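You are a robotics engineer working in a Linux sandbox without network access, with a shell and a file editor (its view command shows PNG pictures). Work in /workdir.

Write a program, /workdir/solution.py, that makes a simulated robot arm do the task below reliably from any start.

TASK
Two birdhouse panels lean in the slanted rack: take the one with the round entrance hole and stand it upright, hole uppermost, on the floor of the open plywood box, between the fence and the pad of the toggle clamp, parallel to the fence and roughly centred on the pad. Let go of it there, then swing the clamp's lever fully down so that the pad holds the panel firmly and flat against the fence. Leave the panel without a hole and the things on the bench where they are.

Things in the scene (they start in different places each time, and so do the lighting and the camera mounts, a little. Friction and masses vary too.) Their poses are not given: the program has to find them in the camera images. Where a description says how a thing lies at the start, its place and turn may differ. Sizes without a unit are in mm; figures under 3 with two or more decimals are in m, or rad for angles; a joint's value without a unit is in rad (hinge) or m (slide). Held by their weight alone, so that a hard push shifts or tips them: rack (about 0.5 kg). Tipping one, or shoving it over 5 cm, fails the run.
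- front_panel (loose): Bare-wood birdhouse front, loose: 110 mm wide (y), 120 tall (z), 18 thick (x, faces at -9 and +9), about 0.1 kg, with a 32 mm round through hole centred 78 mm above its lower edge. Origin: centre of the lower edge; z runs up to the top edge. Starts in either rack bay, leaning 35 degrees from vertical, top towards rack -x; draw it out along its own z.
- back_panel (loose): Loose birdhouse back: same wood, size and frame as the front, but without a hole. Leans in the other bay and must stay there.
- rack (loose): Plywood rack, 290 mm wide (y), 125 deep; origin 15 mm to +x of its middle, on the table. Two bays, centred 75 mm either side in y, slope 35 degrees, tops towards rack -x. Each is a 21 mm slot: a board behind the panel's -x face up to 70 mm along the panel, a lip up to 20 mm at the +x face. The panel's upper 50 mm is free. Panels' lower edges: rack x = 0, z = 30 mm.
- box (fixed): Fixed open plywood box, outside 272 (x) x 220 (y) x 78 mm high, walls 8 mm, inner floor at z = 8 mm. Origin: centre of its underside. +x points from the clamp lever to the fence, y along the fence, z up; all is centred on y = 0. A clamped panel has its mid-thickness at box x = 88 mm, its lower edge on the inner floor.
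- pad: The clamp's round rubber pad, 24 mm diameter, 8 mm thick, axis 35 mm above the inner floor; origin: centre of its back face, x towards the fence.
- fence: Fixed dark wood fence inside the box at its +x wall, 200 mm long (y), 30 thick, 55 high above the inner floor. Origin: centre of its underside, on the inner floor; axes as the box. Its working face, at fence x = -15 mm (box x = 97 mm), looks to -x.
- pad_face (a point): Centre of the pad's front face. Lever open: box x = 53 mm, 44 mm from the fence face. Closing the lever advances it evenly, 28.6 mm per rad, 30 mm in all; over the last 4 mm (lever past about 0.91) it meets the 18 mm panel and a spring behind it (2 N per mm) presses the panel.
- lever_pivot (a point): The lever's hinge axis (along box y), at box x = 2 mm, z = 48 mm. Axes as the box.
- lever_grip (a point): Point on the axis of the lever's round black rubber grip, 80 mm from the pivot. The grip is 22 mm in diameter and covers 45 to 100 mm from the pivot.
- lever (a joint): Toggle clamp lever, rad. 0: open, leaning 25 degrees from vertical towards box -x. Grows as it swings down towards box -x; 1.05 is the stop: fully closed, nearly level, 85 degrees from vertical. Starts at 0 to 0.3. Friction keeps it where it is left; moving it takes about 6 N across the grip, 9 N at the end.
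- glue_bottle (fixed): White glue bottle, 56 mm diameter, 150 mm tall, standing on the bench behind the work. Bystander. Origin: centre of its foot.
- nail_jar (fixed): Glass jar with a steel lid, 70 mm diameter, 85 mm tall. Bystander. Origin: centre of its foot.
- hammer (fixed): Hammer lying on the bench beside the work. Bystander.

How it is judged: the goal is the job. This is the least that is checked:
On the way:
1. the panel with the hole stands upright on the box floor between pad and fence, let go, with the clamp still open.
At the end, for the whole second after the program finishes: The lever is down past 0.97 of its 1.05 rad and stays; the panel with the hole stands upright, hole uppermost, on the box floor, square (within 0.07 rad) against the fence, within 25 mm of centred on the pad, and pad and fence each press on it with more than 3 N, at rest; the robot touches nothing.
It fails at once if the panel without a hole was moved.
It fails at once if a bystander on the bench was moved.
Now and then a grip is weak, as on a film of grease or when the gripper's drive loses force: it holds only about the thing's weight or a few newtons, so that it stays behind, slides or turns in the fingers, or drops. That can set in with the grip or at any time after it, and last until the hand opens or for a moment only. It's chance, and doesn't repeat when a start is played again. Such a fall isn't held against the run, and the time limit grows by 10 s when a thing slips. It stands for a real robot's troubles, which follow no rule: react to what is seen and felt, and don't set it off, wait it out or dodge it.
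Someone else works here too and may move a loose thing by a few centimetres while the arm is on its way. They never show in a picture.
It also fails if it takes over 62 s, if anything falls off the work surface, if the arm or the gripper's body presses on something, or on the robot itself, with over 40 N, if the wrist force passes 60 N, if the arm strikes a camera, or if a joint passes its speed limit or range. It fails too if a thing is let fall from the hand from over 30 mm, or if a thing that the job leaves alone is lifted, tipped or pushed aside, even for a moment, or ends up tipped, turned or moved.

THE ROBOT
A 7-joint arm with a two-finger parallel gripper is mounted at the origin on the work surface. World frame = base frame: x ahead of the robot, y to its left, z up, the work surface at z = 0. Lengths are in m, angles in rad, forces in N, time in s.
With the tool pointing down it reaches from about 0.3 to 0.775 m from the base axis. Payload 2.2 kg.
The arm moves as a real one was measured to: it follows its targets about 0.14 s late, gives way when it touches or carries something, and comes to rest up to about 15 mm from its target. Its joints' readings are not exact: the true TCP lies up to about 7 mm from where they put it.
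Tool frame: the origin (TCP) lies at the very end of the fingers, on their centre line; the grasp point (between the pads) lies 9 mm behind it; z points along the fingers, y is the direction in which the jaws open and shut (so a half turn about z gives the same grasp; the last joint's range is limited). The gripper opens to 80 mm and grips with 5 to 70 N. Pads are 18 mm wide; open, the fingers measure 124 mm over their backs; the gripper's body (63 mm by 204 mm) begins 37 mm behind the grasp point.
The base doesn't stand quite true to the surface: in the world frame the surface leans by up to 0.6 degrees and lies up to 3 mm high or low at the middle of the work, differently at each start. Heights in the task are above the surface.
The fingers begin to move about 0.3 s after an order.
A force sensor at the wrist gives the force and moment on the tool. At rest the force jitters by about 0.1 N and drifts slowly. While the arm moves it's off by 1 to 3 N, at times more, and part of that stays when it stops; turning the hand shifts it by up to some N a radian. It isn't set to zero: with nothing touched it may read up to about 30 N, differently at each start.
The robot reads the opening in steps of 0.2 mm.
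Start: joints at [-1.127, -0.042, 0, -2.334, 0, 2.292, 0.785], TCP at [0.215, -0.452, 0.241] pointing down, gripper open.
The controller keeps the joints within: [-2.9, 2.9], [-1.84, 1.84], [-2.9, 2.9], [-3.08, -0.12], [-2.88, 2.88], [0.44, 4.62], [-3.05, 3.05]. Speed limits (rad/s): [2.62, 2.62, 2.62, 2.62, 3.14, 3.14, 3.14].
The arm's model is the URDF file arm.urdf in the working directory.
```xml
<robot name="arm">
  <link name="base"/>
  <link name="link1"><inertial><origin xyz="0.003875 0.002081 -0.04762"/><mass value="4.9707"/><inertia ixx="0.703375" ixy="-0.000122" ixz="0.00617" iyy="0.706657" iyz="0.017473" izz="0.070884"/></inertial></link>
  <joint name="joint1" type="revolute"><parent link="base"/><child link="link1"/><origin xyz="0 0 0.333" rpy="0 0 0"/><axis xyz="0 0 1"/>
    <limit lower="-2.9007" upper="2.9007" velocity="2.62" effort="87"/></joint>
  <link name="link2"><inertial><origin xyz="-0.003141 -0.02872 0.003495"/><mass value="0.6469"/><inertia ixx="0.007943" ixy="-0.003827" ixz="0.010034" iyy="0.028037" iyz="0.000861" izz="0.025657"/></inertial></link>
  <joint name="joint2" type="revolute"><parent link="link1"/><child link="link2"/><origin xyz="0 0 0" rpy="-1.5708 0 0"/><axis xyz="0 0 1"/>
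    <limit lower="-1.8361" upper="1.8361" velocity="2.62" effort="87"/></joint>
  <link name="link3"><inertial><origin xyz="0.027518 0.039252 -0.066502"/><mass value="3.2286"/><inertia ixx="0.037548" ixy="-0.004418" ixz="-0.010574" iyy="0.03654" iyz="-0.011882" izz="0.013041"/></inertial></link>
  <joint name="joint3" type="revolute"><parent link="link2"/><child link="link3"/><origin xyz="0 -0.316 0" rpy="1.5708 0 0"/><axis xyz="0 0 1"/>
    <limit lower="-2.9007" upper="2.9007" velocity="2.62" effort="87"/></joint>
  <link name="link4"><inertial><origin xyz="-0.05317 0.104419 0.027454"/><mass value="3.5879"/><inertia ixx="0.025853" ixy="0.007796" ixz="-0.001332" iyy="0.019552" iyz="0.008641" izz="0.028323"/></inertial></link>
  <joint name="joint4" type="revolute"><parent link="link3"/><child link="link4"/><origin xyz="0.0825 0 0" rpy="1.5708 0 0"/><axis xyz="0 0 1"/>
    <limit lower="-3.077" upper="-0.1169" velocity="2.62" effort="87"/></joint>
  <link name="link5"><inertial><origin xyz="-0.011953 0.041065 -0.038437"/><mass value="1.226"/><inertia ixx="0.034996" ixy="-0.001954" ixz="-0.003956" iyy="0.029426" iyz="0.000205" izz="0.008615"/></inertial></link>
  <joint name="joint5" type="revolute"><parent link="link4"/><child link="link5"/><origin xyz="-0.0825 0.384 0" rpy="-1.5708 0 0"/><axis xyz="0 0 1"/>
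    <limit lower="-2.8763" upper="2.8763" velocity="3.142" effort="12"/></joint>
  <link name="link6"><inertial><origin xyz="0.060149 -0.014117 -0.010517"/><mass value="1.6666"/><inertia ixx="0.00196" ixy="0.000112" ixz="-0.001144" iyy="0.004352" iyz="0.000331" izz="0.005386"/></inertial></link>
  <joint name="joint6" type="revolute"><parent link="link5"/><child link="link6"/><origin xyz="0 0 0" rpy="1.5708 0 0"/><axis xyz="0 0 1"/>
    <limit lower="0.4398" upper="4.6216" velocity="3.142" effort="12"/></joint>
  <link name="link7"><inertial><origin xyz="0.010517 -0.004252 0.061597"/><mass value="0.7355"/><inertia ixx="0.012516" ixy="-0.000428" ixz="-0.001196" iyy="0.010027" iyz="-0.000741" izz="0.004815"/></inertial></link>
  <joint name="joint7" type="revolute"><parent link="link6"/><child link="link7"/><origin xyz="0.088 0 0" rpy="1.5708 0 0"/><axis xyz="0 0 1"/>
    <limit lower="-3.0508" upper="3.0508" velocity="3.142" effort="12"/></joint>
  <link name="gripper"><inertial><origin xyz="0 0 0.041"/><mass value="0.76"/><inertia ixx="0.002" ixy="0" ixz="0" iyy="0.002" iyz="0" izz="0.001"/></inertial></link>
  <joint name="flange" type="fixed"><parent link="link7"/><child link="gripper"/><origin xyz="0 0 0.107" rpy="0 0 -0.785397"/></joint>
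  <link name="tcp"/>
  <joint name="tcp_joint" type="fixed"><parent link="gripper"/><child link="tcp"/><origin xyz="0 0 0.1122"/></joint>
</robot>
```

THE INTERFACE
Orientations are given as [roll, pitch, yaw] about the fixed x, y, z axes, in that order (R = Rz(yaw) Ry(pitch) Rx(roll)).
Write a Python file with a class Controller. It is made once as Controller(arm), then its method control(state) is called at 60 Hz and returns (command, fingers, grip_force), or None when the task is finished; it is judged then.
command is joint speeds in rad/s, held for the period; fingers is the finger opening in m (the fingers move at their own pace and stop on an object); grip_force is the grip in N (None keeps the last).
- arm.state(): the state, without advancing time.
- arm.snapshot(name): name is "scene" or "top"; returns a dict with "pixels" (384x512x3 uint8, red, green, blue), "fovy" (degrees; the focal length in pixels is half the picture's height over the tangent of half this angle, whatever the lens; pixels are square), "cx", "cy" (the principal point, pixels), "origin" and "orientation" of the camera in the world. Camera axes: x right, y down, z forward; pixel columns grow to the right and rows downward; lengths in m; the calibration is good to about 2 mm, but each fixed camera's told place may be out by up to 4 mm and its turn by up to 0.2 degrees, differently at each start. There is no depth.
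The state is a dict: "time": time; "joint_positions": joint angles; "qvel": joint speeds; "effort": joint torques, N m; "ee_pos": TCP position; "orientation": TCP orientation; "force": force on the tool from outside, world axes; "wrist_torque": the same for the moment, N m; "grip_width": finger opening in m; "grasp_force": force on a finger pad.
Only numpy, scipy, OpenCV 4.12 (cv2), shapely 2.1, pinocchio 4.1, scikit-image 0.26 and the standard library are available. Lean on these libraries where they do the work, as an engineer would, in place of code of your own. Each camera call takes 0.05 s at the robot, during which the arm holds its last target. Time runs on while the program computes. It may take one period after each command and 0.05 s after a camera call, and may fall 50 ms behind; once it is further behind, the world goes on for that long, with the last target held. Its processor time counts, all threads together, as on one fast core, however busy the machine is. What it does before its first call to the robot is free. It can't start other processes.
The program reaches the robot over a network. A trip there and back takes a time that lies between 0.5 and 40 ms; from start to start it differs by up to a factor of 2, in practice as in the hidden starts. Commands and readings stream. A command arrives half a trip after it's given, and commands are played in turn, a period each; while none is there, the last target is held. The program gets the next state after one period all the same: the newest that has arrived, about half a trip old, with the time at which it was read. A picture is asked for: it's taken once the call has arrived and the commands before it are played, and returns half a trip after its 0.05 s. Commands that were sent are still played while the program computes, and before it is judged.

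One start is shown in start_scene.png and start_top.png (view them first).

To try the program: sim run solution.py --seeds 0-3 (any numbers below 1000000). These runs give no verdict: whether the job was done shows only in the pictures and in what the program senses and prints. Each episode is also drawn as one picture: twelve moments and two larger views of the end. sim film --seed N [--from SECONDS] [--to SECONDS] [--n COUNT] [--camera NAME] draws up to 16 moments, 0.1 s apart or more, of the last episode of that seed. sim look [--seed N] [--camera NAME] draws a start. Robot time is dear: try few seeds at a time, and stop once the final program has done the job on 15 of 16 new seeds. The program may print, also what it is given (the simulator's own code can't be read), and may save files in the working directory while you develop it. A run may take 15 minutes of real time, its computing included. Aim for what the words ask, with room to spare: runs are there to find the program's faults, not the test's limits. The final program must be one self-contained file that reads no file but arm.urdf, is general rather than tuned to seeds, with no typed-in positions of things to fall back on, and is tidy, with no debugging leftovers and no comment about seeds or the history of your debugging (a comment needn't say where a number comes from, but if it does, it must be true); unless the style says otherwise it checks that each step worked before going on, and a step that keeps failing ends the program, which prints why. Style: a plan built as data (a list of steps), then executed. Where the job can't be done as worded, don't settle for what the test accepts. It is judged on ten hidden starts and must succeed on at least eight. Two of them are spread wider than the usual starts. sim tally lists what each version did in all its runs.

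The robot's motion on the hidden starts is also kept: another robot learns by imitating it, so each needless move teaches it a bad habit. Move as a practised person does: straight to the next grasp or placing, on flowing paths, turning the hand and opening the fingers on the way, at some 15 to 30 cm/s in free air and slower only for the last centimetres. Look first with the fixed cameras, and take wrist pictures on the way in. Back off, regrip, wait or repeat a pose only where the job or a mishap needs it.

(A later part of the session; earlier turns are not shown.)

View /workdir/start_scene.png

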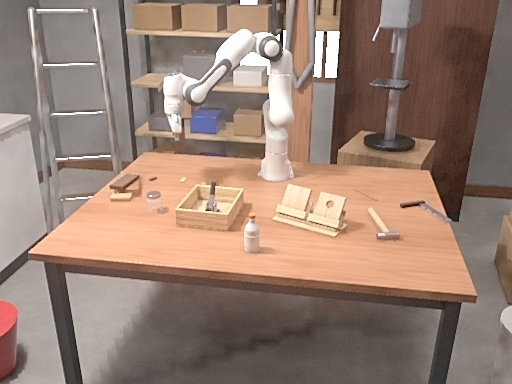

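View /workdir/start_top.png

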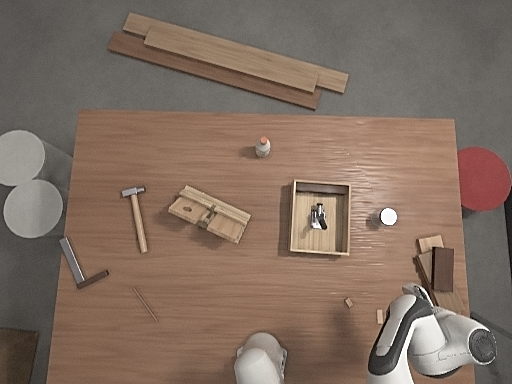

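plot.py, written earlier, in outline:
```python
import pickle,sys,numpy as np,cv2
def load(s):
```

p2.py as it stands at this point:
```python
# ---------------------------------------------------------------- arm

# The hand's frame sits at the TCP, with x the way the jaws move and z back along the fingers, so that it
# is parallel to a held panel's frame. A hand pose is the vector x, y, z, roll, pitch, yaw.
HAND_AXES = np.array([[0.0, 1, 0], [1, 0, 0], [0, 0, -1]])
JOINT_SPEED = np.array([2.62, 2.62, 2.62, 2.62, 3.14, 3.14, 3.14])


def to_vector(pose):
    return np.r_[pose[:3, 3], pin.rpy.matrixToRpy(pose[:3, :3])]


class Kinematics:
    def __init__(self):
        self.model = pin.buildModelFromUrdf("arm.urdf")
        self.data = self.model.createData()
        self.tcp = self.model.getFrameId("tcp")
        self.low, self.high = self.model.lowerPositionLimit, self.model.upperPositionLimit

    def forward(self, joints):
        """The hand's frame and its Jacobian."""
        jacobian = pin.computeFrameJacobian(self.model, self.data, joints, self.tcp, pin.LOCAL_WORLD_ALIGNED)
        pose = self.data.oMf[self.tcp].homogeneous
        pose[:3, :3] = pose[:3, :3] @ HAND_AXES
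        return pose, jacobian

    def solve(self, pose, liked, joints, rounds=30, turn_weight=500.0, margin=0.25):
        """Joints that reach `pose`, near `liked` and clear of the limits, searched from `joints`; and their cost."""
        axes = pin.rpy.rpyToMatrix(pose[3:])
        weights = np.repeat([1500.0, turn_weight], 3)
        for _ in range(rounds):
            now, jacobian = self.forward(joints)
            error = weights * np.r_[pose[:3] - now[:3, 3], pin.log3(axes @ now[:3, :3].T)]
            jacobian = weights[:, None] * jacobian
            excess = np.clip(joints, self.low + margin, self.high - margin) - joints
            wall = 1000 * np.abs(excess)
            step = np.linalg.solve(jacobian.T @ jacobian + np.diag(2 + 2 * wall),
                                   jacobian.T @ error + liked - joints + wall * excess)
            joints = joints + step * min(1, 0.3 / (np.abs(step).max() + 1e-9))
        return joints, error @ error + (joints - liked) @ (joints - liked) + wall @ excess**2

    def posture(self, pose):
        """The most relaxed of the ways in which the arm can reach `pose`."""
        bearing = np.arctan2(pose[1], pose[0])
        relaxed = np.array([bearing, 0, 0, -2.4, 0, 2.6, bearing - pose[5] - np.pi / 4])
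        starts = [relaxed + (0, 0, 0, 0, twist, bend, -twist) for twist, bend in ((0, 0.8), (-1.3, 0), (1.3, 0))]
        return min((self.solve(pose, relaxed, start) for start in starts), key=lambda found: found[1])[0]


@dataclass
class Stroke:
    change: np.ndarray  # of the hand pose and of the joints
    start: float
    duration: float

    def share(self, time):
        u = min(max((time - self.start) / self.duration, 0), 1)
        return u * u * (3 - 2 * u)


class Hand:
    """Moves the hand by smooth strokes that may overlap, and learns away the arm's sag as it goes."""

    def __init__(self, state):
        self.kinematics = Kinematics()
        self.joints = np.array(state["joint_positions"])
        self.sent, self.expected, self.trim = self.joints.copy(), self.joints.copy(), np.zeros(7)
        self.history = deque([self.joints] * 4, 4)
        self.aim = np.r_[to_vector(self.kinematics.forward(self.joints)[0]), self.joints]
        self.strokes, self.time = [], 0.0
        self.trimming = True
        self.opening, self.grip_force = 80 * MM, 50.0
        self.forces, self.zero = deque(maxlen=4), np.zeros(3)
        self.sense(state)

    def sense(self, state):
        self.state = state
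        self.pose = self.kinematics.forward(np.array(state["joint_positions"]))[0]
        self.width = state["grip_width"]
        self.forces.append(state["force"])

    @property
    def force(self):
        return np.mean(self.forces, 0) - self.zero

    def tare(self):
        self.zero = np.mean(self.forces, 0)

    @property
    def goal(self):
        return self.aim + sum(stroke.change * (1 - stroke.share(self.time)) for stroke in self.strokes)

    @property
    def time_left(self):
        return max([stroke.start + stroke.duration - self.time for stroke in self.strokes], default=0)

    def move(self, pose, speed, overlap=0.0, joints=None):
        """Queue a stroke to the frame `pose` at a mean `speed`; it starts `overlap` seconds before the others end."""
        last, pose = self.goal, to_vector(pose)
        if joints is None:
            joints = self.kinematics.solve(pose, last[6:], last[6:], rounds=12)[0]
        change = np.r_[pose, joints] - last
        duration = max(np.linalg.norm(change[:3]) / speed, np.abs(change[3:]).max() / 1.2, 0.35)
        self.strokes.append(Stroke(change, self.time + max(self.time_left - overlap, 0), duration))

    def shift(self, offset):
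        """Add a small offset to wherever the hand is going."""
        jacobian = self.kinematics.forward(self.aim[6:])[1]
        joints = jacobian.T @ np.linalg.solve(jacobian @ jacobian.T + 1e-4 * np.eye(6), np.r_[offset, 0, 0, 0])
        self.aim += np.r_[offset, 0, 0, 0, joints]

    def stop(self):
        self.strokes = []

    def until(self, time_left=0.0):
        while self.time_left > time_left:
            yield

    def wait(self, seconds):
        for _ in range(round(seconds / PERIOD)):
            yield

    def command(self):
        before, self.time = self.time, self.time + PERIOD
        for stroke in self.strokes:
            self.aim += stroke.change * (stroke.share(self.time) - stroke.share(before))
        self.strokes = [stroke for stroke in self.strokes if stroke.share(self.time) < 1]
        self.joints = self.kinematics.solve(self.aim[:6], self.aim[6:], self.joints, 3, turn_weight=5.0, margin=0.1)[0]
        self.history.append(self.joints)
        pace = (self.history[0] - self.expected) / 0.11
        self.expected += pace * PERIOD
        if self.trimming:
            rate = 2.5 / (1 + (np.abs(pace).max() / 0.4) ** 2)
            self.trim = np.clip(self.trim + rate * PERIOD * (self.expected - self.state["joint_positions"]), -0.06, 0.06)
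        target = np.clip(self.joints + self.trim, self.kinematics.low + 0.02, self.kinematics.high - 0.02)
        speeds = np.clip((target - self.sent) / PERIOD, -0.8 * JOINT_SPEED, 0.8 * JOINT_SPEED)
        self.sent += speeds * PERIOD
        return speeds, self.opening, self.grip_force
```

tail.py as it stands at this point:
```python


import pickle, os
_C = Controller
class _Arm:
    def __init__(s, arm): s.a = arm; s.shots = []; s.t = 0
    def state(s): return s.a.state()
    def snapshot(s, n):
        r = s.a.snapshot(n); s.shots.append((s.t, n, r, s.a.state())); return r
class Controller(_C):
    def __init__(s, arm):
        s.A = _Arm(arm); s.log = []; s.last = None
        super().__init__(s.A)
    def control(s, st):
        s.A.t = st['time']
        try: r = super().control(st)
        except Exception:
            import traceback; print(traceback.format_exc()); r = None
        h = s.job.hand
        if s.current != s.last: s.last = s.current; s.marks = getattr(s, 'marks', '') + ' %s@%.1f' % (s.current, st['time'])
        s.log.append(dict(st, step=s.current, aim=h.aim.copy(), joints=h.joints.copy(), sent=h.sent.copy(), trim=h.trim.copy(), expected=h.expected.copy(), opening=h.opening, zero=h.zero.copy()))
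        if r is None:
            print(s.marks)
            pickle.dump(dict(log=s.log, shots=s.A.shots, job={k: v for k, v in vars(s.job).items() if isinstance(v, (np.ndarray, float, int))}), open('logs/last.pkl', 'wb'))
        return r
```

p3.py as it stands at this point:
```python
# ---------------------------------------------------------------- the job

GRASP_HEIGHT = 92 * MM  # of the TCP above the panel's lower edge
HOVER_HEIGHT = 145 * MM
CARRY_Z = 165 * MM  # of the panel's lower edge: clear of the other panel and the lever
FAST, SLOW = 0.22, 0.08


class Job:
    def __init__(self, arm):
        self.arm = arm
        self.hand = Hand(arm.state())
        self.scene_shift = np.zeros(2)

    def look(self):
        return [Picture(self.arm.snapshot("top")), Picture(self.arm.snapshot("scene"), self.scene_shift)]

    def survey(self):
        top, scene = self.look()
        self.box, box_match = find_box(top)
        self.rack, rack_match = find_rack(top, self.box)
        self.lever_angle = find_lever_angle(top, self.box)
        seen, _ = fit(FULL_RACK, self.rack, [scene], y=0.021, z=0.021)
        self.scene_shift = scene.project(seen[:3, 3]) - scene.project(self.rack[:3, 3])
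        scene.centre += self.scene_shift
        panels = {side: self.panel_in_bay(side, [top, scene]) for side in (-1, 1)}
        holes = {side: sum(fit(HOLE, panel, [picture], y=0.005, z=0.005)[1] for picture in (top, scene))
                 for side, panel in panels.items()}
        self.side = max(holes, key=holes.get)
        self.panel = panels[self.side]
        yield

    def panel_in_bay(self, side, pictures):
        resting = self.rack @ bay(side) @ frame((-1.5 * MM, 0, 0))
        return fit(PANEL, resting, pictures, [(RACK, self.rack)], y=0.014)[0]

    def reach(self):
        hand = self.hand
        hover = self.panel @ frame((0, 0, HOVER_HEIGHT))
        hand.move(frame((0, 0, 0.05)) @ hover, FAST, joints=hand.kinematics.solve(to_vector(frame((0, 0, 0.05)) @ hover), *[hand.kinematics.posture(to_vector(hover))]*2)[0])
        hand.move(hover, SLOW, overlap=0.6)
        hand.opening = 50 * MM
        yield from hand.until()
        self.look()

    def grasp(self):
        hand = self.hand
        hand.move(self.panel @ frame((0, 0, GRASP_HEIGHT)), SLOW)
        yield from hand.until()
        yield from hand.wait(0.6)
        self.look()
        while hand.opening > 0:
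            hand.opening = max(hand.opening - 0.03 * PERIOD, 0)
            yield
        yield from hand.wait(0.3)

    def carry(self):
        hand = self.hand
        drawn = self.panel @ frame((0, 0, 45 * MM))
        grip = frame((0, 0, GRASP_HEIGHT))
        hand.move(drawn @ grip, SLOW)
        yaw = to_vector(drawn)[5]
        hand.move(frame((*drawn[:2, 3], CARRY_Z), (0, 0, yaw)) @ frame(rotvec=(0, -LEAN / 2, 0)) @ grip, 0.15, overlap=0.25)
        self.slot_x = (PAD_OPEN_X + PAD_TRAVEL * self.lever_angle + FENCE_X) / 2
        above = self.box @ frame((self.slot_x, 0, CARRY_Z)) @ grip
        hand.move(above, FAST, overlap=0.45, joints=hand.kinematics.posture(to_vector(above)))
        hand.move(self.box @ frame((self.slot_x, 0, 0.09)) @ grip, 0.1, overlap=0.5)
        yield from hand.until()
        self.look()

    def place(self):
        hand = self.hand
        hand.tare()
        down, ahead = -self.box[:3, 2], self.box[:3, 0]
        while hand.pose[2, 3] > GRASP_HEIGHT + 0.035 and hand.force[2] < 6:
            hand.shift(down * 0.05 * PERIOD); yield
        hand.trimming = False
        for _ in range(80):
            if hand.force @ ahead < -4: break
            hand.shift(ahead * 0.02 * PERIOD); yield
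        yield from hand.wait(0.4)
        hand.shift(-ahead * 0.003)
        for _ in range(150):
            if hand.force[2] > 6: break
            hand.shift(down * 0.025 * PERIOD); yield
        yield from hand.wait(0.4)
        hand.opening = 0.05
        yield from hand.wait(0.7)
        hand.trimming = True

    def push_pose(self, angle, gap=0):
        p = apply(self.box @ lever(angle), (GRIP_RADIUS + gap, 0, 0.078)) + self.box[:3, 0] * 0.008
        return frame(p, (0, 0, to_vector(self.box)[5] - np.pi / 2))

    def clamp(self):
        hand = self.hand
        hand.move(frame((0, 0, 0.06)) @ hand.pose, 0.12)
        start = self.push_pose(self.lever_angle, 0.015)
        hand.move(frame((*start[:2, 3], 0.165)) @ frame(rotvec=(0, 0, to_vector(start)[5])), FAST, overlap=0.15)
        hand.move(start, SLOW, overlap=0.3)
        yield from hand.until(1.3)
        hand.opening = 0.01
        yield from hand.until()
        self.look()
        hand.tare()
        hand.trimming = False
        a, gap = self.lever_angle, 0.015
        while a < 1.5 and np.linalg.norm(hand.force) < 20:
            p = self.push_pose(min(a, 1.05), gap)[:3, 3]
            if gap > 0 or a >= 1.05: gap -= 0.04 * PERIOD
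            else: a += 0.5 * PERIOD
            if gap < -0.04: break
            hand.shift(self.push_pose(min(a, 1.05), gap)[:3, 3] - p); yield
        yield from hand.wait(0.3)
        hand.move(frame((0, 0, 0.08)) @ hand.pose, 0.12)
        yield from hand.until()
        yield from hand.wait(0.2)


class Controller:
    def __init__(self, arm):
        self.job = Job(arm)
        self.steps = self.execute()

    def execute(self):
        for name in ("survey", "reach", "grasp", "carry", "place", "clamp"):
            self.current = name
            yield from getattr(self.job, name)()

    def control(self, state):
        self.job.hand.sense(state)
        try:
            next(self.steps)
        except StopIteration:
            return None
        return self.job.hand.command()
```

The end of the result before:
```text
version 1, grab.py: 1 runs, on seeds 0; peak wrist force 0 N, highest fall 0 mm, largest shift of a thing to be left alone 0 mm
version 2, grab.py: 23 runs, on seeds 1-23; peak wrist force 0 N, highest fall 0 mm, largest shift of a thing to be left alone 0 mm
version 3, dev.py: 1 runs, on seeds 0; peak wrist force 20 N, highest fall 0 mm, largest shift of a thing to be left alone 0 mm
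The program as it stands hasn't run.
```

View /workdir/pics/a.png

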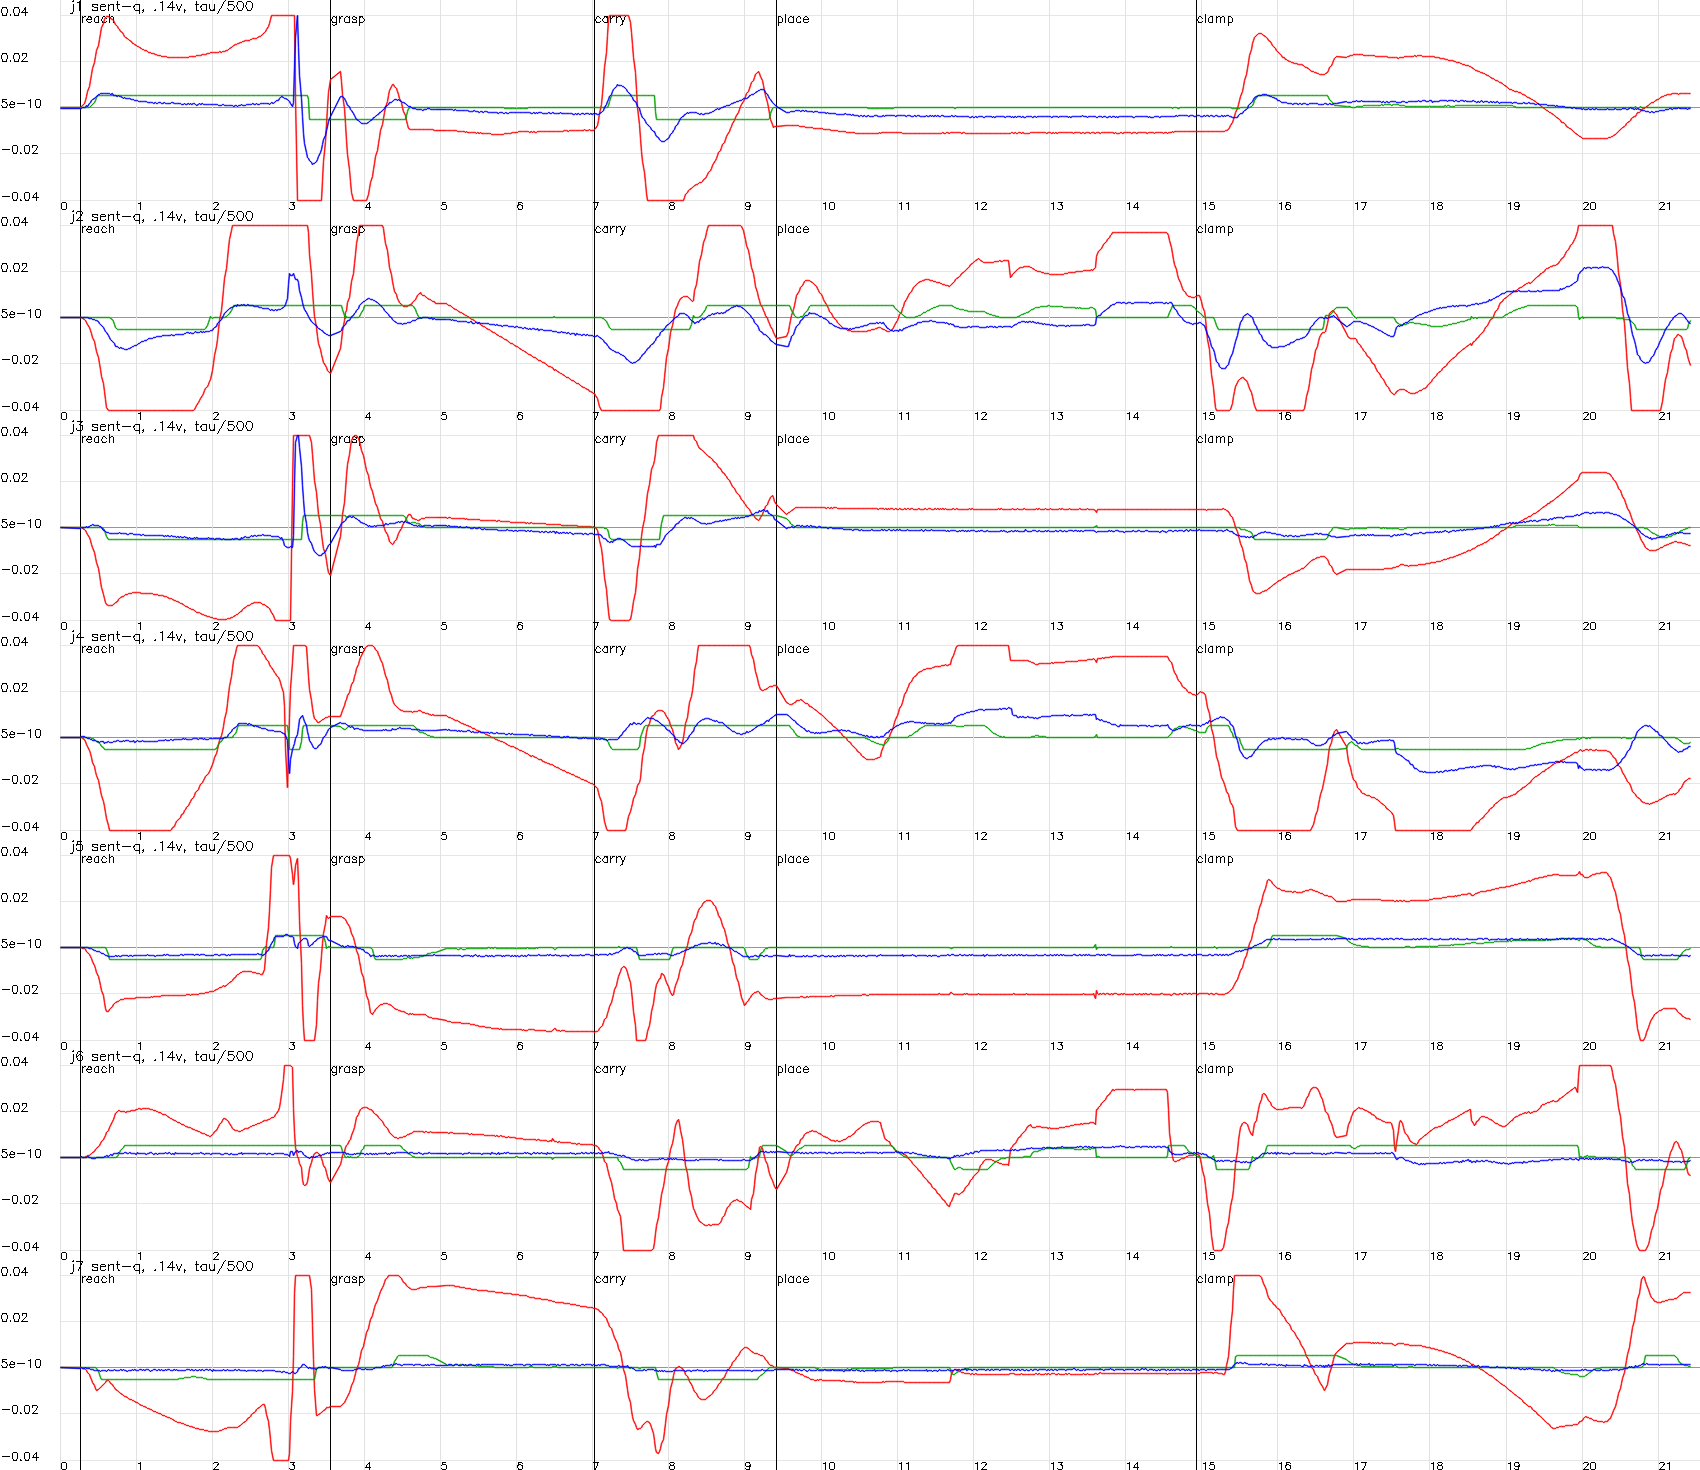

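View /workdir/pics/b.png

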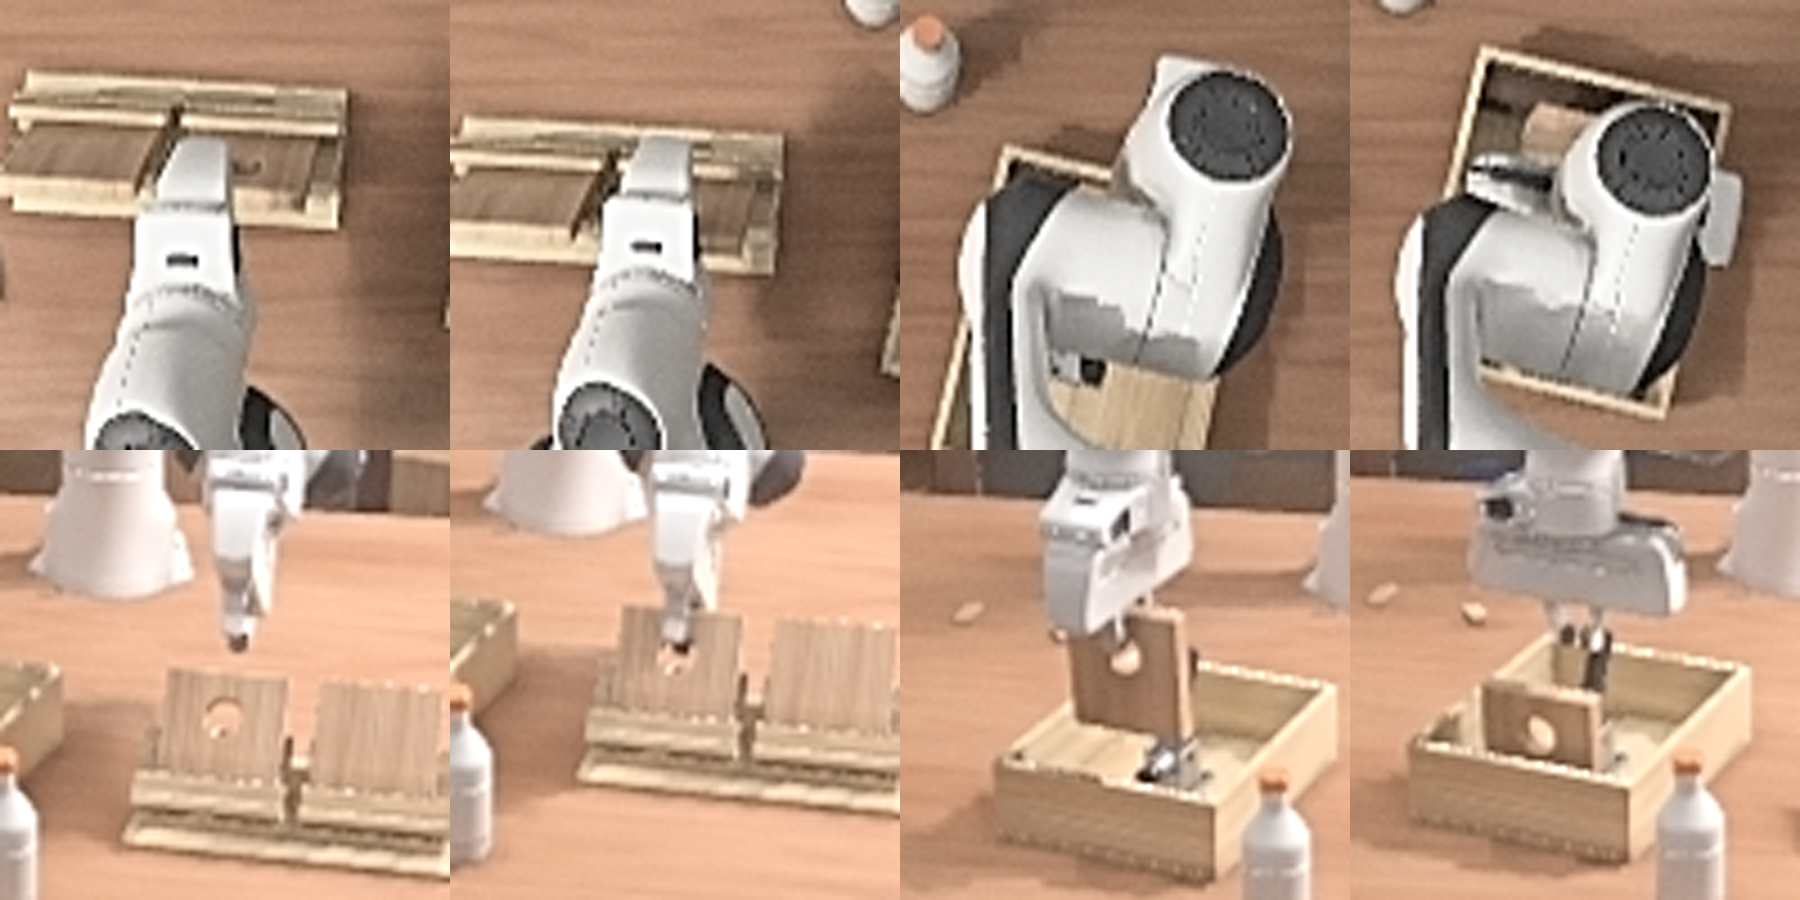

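```bash
cd /workdir; cat > t8.py <<'E'
from plot import *
from scipy.ndimage import gaussian_filter1d as gf
np.set_printoptions(suppress=True,precision=2,linewidth=150)
D,A=load(sys.argv[1]);t=A['time'];q=A['joint_positions'];v=A['qvel']
g=np.array([pin.computeGeneralizedGravity(K.model,K.data,x).copy() for x in q])
tau=A['effort']-g; J=np.array([K.forward(x)[1] for x in q])
ok=np.ones(len(t),bool);ok[:20]=0
for i in np.flatnonzero(np.diff(t)>.03): ok[i-3:i+12]=0
print(np.unique(np.diff(t).round(3),return_counts=True))
for d in range(1,8):
    s=np.vstack([A['sent'][:1]]*d+[A['sent'][:-d]]);e=s-q
    cols=[]
    for x in(e,-v):
        for j in range(7): c=np.zeros_like(x);c[:,j]=x[:,j];cols.append(c)
        for sl in(slice(0,3),slice(3,6)): cols.append(np.einsum('nij,ni->nj',J[:,sl],np.einsum('nij,nj->ni',J[:,sl],x)))
    X=np.stack(cols,-1)[ok].reshape(-1,18);y=tau[ok].ravel();c=np.linalg.lstsq(X,y,rcond=None)[0]
    print(d,np.std((y-X@c).reshape(-1,7),0),c)
a=np.gradient(gf(v,1.5,axis=0),axis=0)*60
dyn=np.array([pin.rnea(K.model,K.data,*z).copy() for z in zip(q,v,a)])
r=A['effort']-dyn;free=ok&((t<6)|((t>7)&(t<11.3))|((t>15)&(t<17.3)))
for j in range(7):
    m=free&(abs(v[:,j])>.02);X=np.c_[np.sign(v[m,j]),v[m,j],a[m,j],np.ones(m.sum())];c=np.linalg.lstsq(X,r[m,j],rcond=None)[0];print(j,c,np.std(r[m,j]-X@c))
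print(np.std(np.diff(q[330:380],axis=0),0)*1e3,np.std(v[330:380],0)*1e3)
E
python3 t8.py 0
```

```text
(array([0.02, 0.13, 0.14, 0.27]), array([1236,    2,    2,    1]))
1 [0.58 0.46 0.6  0.44 0.28 0.29 0.17] [ 18.9   35.54  40.68  17.42  32.34  26.93   7.96 307.69   4.02   3.03   6.73   4.97   4.53   3.79   3.59   0.97  34.72   0.56]
2 [0.44 0.3  0.41 0.3  0.16 0.3  0.12] [ 28.09  39.29  50.2   17.19  34.08  27.93   8.62 322.58   7.68   4.06   7.37   6.01   4.45   3.52   3.27   0.96  31.58   1.03]
3 [0.34 0.21 0.34 0.23 0.1  0.31 0.09] [ 39.21  43.04  59.59  16.78  34.59  28.5    9.25 332.34  10.15   5.01   7.82   6.79   4.23   3.02   2.89   0.94  27.92   1.21]
4 [0.5  0.3  0.58 0.32 0.17 0.3  0.12] [ 46.79  46.42  63.63  16.71  34.67  29.31   9.7  336.1    9.     5.11   7.84   6.64   3.95   2.47   2.57   0.86  24.33   0.87]
5 [0.74 0.49 0.86 0.45 0.25 0.29 0.17] [ 46.02  48.53  57.54  16.83  34.84  30.24  10.07 335.77   5.37   4.06   7.33   5.24   3.61   1.96   2.27   0.74  20.97   0.33]
6 [0.92 0.69 1.08 0.56 0.31 0.28 0.2 ] [ 37.58  48.91  43.7   16.85  35.02  30.74  10.64 332.79   1.71   2.37   6.39   3.24   3.18   1.44   1.88   0.59  17.55  -0.07]
7 [1.03 0.87 1.2  0.66 0.34 0.28 0.22] [ 26.06  47.62  30.56  16.5   35.08  30.71  11.31 329.42  -0.8    0.78   5.2    1.69   2.7    0.89   1.41   0.42  13.72  -0.26]
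0 [ 0.73 -0.1   0.22 -0.05] 0.3617064356893109
1 [ 1.05  1.06  0.35 -1.44] 0.5552825075480361
2 [ 0.86 -0.12  0.22 -0.26] 0.36118207776020633
3 [0.68 0.78 0.15 0.65] 0.3087574303611521
4 [ 1.06 -0.05  0.04  0.02] 0.0736863716877329
5 [ 0.45 -0.11  0.04  0.12] 0.09560318435826848
6 [ 0.35 -0.01  0.03 -0.02] 0.058451854769887776
[0.04 0.03 0.02 0.03 0.04 0.03 0.03] [1.8  0.74 0.35 0.65 2.07 1.47 1.12]
```

```bash
cd /workdir; cat > t8.py <<'E'
from plot import *
from scipy.ndimage import gaussian_filter1d as gf
np.set_printoptions(suppress=True,precision=2,linewidth=170)
D,A=load(sys.argv[1]);t=A['time'];q=A['joint_positions'];v=A['qvel']
g=np.array([pin.computeGeneralizedGravity(K.model,K.data,x).copy() for x in q])
cor=np.array([pin.nonLinearEffects(K.model,K.data,*x).copy() for x in zip(q,v)])
tau=A['effort']-cor; J=np.array([K.forward(x)[1] for x in q])
ok=np.ones(len(t),bool);ok[:20]=0
for i in np.flatnonzero(np.diff(t)>.03): ok[i-3:i+12]=0
n=np.arange(len(t))
for off in (0,-.1034,-.1122,-.2192):
 Jf=J.copy()
 for i,x in enumerate(q): Jf[i,:3]+=np.cross(J[i,3:].T,-off*K.forward(x)[0][:3,2]).T
 for d in (2.5,3,3.5):
    s=np.array([np.interp(n-d,n,A['sent'][:,j]) for j in range(7)]).T;e=s-q
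    cols=[]
    for x in(e,-v):
        for j in range(7): c=np.zeros_like(x);c[:,j]=x[:,j];cols.append(c)
        for sl in(slice(0,3),slice(3,6)): cols.append(np.einsum('nij,ni->nj',Jf[:,sl],np.einsum('nij,nj->ni',Jf[:,sl],x)))
    for j in range(7): c=np.zeros_like(x);c[:,j]=1;cols.append(c)
    X=np.stack(cols,-1)[ok].reshape(-1,len(cols));y=tau[ok].ravel();c=np.linalg.lstsq(X,y,rcond=None)[0]
    print(off,d,np.std((y-X@c).reshape(-1,7),0),c[:18])
print(c[18:])
E
python3 t8.py 0
```

```text
0 2.5 [0.42 0.25 0.36 0.34 0.11 0.31 0.09] [ 32.23  43.    55.75  14.14  33.5   28.35   8.67 330.01  10.88   4.4    8.16   6.47   3.37   3.17   3.12   0.97  30.49   1.35]
0 3 [0.39 0.25 0.38 0.35 0.1  0.32 0.08] [ 38.16  44.91  59.41  13.96  33.74  28.69   9.01 332.58  11.94   4.88   8.34   6.69   3.26   2.92   2.94   0.97  28.51   1.39]
0 3.5 [0.44 0.29 0.49 0.39 0.13 0.32 0.1 ] [ 43.14  46.61  62.14  13.71  33.75  29.07   9.21 335.48  11.91   5.13   8.39   6.72   3.11   2.64   2.78   0.94  26.68   1.26]
-0.1034 2.5 [0.26 0.19 0.23 0.27 0.09 0.08 0.06] [ 34.09  30.65  46.93  22.29  34.18  24.51   8.1  398.39  15.29   4.59   6.39   5.35   4.95   3.13   2.41   0.88  38.63   2.02]
-0.1034 3 [0.19 0.19 0.19 0.28 0.07 0.08 0.06] [ 40.02  32.02  49.75  21.89  34.34  24.87   8.47 405.42  16.56   5.05   6.57   5.52   4.74   2.85   2.26   0.89  36.68   2.05]
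-0.1034 3.5 [0.26 0.25 0.31 0.32 0.11 0.09 0.08] [ 45.06  33.22  51.83  21.41  34.28  25.35   8.64 412.44  16.64   5.3    6.62   5.54   4.5    2.55   2.14   0.86  34.79   1.9 ]
-0.1122 2.5 [0.26 0.19 0.23 0.27 0.09 0.07 0.06] [ 34.43  29.58  46.11  23.19  34.21  23.95   8.07 402.78  15.64   4.63   6.24   5.25   5.09   3.12   2.32   0.87  39.21   2.08]
-0.1122 3 [0.19 0.19 0.18 0.28 0.07 0.07 0.06] [ 40.38  30.89  48.84  22.78  34.37  24.29   8.44 410.17  16.94   5.09   6.42   5.41   4.88   2.84   2.18   0.88  37.27   2.11]
-0.1122 3.5 [0.26 0.25 0.3  0.32 0.11 0.08 0.08] [ 45.46  32.04  50.82  22.3   34.3   24.76   8.6  417.49  17.05   5.34   6.47   5.42   4.63   2.54   2.06   0.86  35.38   1.95]
-0.2192 2.5 [0.42 0.29 0.37 0.3  0.12 0.38 0.08] [ 40.69  18.42  37.12  35.66  34.17  14.41   8.   424.35  18.92   5.36   4.82   4.19   6.79   2.95   0.96   0.81  42.88   2.63]
-0.2192 3 [0.36 0.29 0.32 0.3  0.1  0.37 0.08] [ 47.44  19.17  38.71  35.35  34.24  14.44   8.36 434.16  20.65   5.9    5.     4.24   6.49   2.65   0.84   0.82  41.01   2.69]
-0.2192 3.5 [0.4  0.34 0.38 0.34 0.13 0.37 0.1 ] [ 53.39  19.86  39.56  34.98  34.08  14.68   8.46 443.2   21.09   6.21   5.08   4.17   6.15   2.31   0.76   0.79  39.1    2.54]
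[-0.14 -0.06 -0.22  0.15 -0.01  0.06 -0.07]
```

```bash
cd /workdir; python3 - <<'E'
s=open('p2.py').read()
i=s.index('class Hand:')
s=s[:i]+'''class Servo:
    """Turns a smooth joint path into speed commands, leading the arm by what its lag, mass and friction need."""

    def __init__(self, kinematics, joints):
        self.kinematics = kinematics
        self.sent, self.path, self.pace = joints.copy(), joints.copy(), np.zeros(7)
        self.recent = deque([(joints.copy(), np.zeros(7))] * 4, 4)  # the readings are about this many periods old
        self.sag = np.zeros(7)
        self.firm = True  # feedback on the readings; off, the arm yields as softly as it can

    def command(self, joints, state):
        model, data = self.kinematics.model, self.kinematics.data
        push = 20**2 * (joints - self.path) - 2 * 18 * self.pace
        self.pace = self.pace + push * PERIOD
        self.path = self.path + self.pace * PERIOD
        self.recent.append((self.path, self.pace))
        jacobian = self.kinematics.forward(self.path)[1]
        stiffness = np.diag(JOINT_STIFFNESS) + jacobian.T @ (TOOL_STIFFNESS[:, None] * jacobian)
        damping = np.diag(JOINT_DAMPING) + jacobian.T @ (TOOL_DAMPING[:, None] * jacobian)
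        torque = (pin.crba(model, data, self.path) @ push + ROTOR_INERTIA * push + damping @ self.pace
                  + JOINT_FRICTION * np.tanh(self.pace / 0.02))
        lead = np.linalg.solve(stiffness, torque)
        if self.firm:
            error = self.recent[0][0] - state["joint_positions"]
            lead += KP * error + KD * (self.recent[0][1] - state["qvel"])
            self.sag = np.clip(self.sag + KI * PERIOD * error, -0.02, 0.02)
        target = np.clip(self.path + lead + self.sag, self.kinematics.low + 0.01, self.kinematics.high - 0.01)
        speeds = np.clip(0.6 * (target - self.sent) / PERIOD, -0.75 * JOINT_SPEED, 0.75 * JOINT_SPEED)
        self.sent += speeds * PERIOD
        return speeds


'''+s[i:]
s=s.replace('''JOINT_SPEED = np.array([2.62, 2.62, 2.62, 2.62, 3.14, 3.14, 3.14])
''','''JOINT_SPEED = np.array([2.62, 2.62, 2.62, 2.62, 3.14, 3.14, 3.14])
# How the arm follows its target, fitted to its logged torques.
JOINT_STIFFNESS = np.array([40.0, 30, 50, 25, 35, 25, 10])
JOINT_DAMPING = np.array([4.0, 6, 5, 5, 3, 2, 1])
TOOL_STIFFNESS = np.repeat([400.0, 15], 3)
TOOL_DAMPING = np.repeat([37.0, 2], 3)
JOINT_FRICTION = np.array([0.7, 1.0, 0.8, 0.7, 1.0, 0.45, 0.35])
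ROTOR_INERTIA = np.array([0.2, 0.3, 0.2, 0.15, 0.04, 0.04, 0.03])
KP, KD, KI, TW = 1.0, 0.08, 1.5, 1.0
''')
s=s.replace('''        self.sent, self.expected, self.trim = self.joints.copy(), self.joints.copy(), np.zeros(7)
        self.history = deque([self.joints] * 4, 4)
''','''        self.servo = Servo(self.kinematics, self.joints)
''').replace("        self.trimming = True\n","")
i=s.index("        self.joints = self.kinematics.solve(self.aim")
s=s[:i]+'''        self.joints = self.kinematics.solve(self.aim[:6], self.aim[6:], self.joints, 3, turn_weight=TW, margin=0.1)[0]
        return self.servo.command(self.joints, self.state), self.opening, self.grip_force


'''
s=s.replace("Moves the hand by smooth strokes that may overlap, and learns away the arm's sag as it goes.","Moves the hand by smooth strokes that may overlap.")
open('p2.py','w').write(s)
s=open('tail.py').read().replace("sent=h.sent.copy(), trim=h.trim.copy(), expected=h.expected.copy()","sent=h.servo.sent.copy(), trim=h.servo.sag.copy(), expected=h.servo.recent[0][0].copy()");open('tail.py','w').write(s)
s=open('p3.py').read().replace("hand.trimming","hand.servo.firm");open('p3.py','w').write(s)
E
cat > off.py <<'E'
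import sys,pickle
for f in('p1.py','p2.py','p3.py'):exec(open(f).read())
np.set_printoptions(suppress=True,precision=2,linewidth=170)
class Sim:
    def __init__(s,delay=2,fr=1,mass=.2):
        s.K=Kinematics();s.q=np.array([-1.127,-.042,0,-2.334,0,2.292,.785]);s.v=np.zeros(7);s.tg=s.q.copy();s.Q=deque([np.zeros(7)]*delay);s.fr=fr;s.mass=mass
    def state(s): return dict(joint_positions=s.q+np.random.randn(7)*2e-5,qvel=s.v+np.random.randn(7)*1.5e-3,force=np.zeros(3),grip_width=.018,grasp_force=50,time=0,wrist_torque=np.zeros(3))
    def step(s,c):
        s.Q.append(c);c=s.Q.popleft();h=PERIOD/4
        for _ in range(4):
            s.tg=s.tg+c*h;J=s.K.forward(s.q)[1]
            Kk=np.diag(JOINT_STIFFNESS)+J.T@(TOOL_STIFFNESS[:,None]*J);Dd=np.diag(JOINT_DAMPING)+J.T@(TOOL_DAMPING[:,None]*J)
            M=pin.crba(s.K.model,s.K.data,s.q)+np.diag(ROTOR_INERTIA);rhs=M@s.v+h*(Kk@(s.tg-s.q)-J[2]*9.8*s.mass);v=s.v
            for it in range(6): v=np.linalg.solve(M+h*Dd+h*np.diag(s.fr*JOINT_FRICTION/np.maximum(abs(v),1e-4 if it else 3e-3)),rhs)
            s.v=v;s.q=s.q+h*v
def setup(sim,b,r,side):
    j=Job(sim);j.look=lambda:None;j.box=frame((*b[:2],0),(0,0,np.radians(b[2])));j.rack=frame((*r[:2],0),(0,0,np.radians(r[2])));j.side=side;j.panel=j.rack@bay(side);j.lever_angle=.1
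    return j
def run(b,r,side,**k):
    sim=Sim(**k);j=setup(sim,b,r,side);L=[]
    for name in('reach','grasp','carry'):
        for _ in getattr(j,name)():
            j.hand.sense(sim.state());c=j.hand.command()[0]
            L.append((name,sim.q.copy(),j.hand.servo.recent[0][0].copy(),c,j.hand.aim.copy(),j.hand.joints.copy()));sim.step(c)
    return j,[np.array(x) for x in zip(*L)]
if __name__=='__main__':
  for KP,KD,KI in((0,0,0),(1,.08,1.5),(1,.15,1.5),(2,.15,2),(2,.25,2),(3,.3,3)):
    for k in(dict(delay=1,fr=.7),dict(delay=2),dict(delay=4,fr=1.3)):
        j,(n,q,ex,c,aim,jo)=run((.558,-.123,-14),(.628,.25,-3.5),-1,**k);F=j.hand.kinematics.forward
        e=np.array([np.linalg.norm((F(a)[0]-F(b)[0])[:3,3]) for a,b in zip(q,ex)])*1e3
        print(KP,KD,KI,k,'max',[round(e[n==x].max(),1) for x in('reach','grasp','carry')],'rest',e[n=='grasp'][[60,80,-1]],'cmd',abs(c).max().round(2),'rough',np.std(np.diff(c,axis=0)).round(3))
E
OPENBLAS_NUM_THREADS=1 python3 off.py
```

```text
0 0 0 {'delay': 1, 'fr': 0.7} max [np.float64(6.8), np.float64(6.4), np.float64(7.0)] rest [4.87 4.84 4.79] cmd 1.77 rough 0.052
0 0 0 {'delay': 2} max [np.float64(4.2), np.float64(4.0), np.float64(5.4)] rest [3.6  3.58 3.56] cmd 1.77 rough 0.052
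0 0 0 {'delay': 4, 'fr': 1.3} max [np.float64(13.7), np.float64(6.2), np.float64(14.4)] rest [3.07 3.06 3.05] cmd 1.77 rough 0.052
1 0.08 1.5 {'delay': 1, 'fr': 0.7} max [np.float64(2.8), np.float64(2.0), np.float64(2.4)] rest [0.58 0.57 0.26] cmd 1.75 rough 0.053
1 0.08 1.5 {'delay': 2} max [np.float64(2.1), np.float64(1.7), np.float64(2.2)] rest [0.71 0.7  0.53] cmd 1.78 rough 0.053
1 0.08 1.5 {'delay': 4, 'fr': 1.3} max [np.float64(6.1), np.float64(4.5), np.float64(8.5)] rest [2.   1.97 1.54] cmd 1.82 rough 0.056
1 0.15 1.5 {'delay': 1, 'fr': 0.7} max [np.float64(2.6), np.float64(2.3), np.float64(2.2)] rest [0.64 0.6  0.25] cmd 1.72 rough 0.06
1 0.15 1.5 {'delay': 2} max [np.float64(1.8), np.float64(1.7), np.float64(1.8)] rest [0.7  0.69 0.47] cmd 1.79 rough 0.077
1 0.15 1.5 {'delay': 4, 'fr': 1.3} max [np.float64(9.9), np.float64(8.4), np.float64(9.2)] rest [7.06 7.63 6.64] cmd 2.36 rough 0.389
2 0.15 2 {'delay': 1, 'fr': 0.7} max [np.float64(1.8), np.float64(1.3), np.float64(1.5)] rest [0.32 0.32 0.23] cmd 1.77 rough 0.061
2 0.15 2 {'delay': 2} max [np.float64(2.1), np.float64(1.9), np.float64(2.4)] rest [0.6  0.59 0.15] cmd 2.36 rough 0.223
2 0.15 2 {'delay': 4, 'fr': 1.3} max [np.float64(28.1), np.float64(54.5), np.float64(91.1)] rest [25.81 34.51 34.99] cmd 2.36 rough 0.603
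2 0.25 2 {'delay': 1, 'fr': 0.7} max [np.float64(3.0), np.float64(1.9), np.float64(2.9)] rest [0.45 0.31 0.8 ] cmd 2.36 rough 0.79
2 0.25 2 {'delay': 2} max [np.float64(13.6), np.float64(11.6), np.float64(13.2)] rest [2.2  0.32 3.86] cmd 2.36 rough 0.869
2 0.25 2 {'delay': 4, 'fr': 1.3} max [np.float64(76.1), np.float64(106.7), np.float64(122.3)] rest [68.44  5.26 20.14] cmd 2.36 rough 0.985
3 0.3 3 {'delay': 1, 'fr': 0.7} max [np.float64(5.9), np.float64(2.7), np.float64(6.6)] rest [1.35 0.42 1.95] cmd 2.36 rough 0.98
3 0.3 3 {'delay': 2} max [np.float64(42.8), np.float64(31.8), np.float64(58.2)] rest [9.03 3.91 3.72] cmd 2.36 rough 1.119
3 0.3 3 {'delay': 4, 'fr': 1.3} max [np.float64(112.9), np.float64(137.8), np.float64(163.7)] rest [66.75 35.46 41.7 ] cmd 2.36 rough 0.974
```

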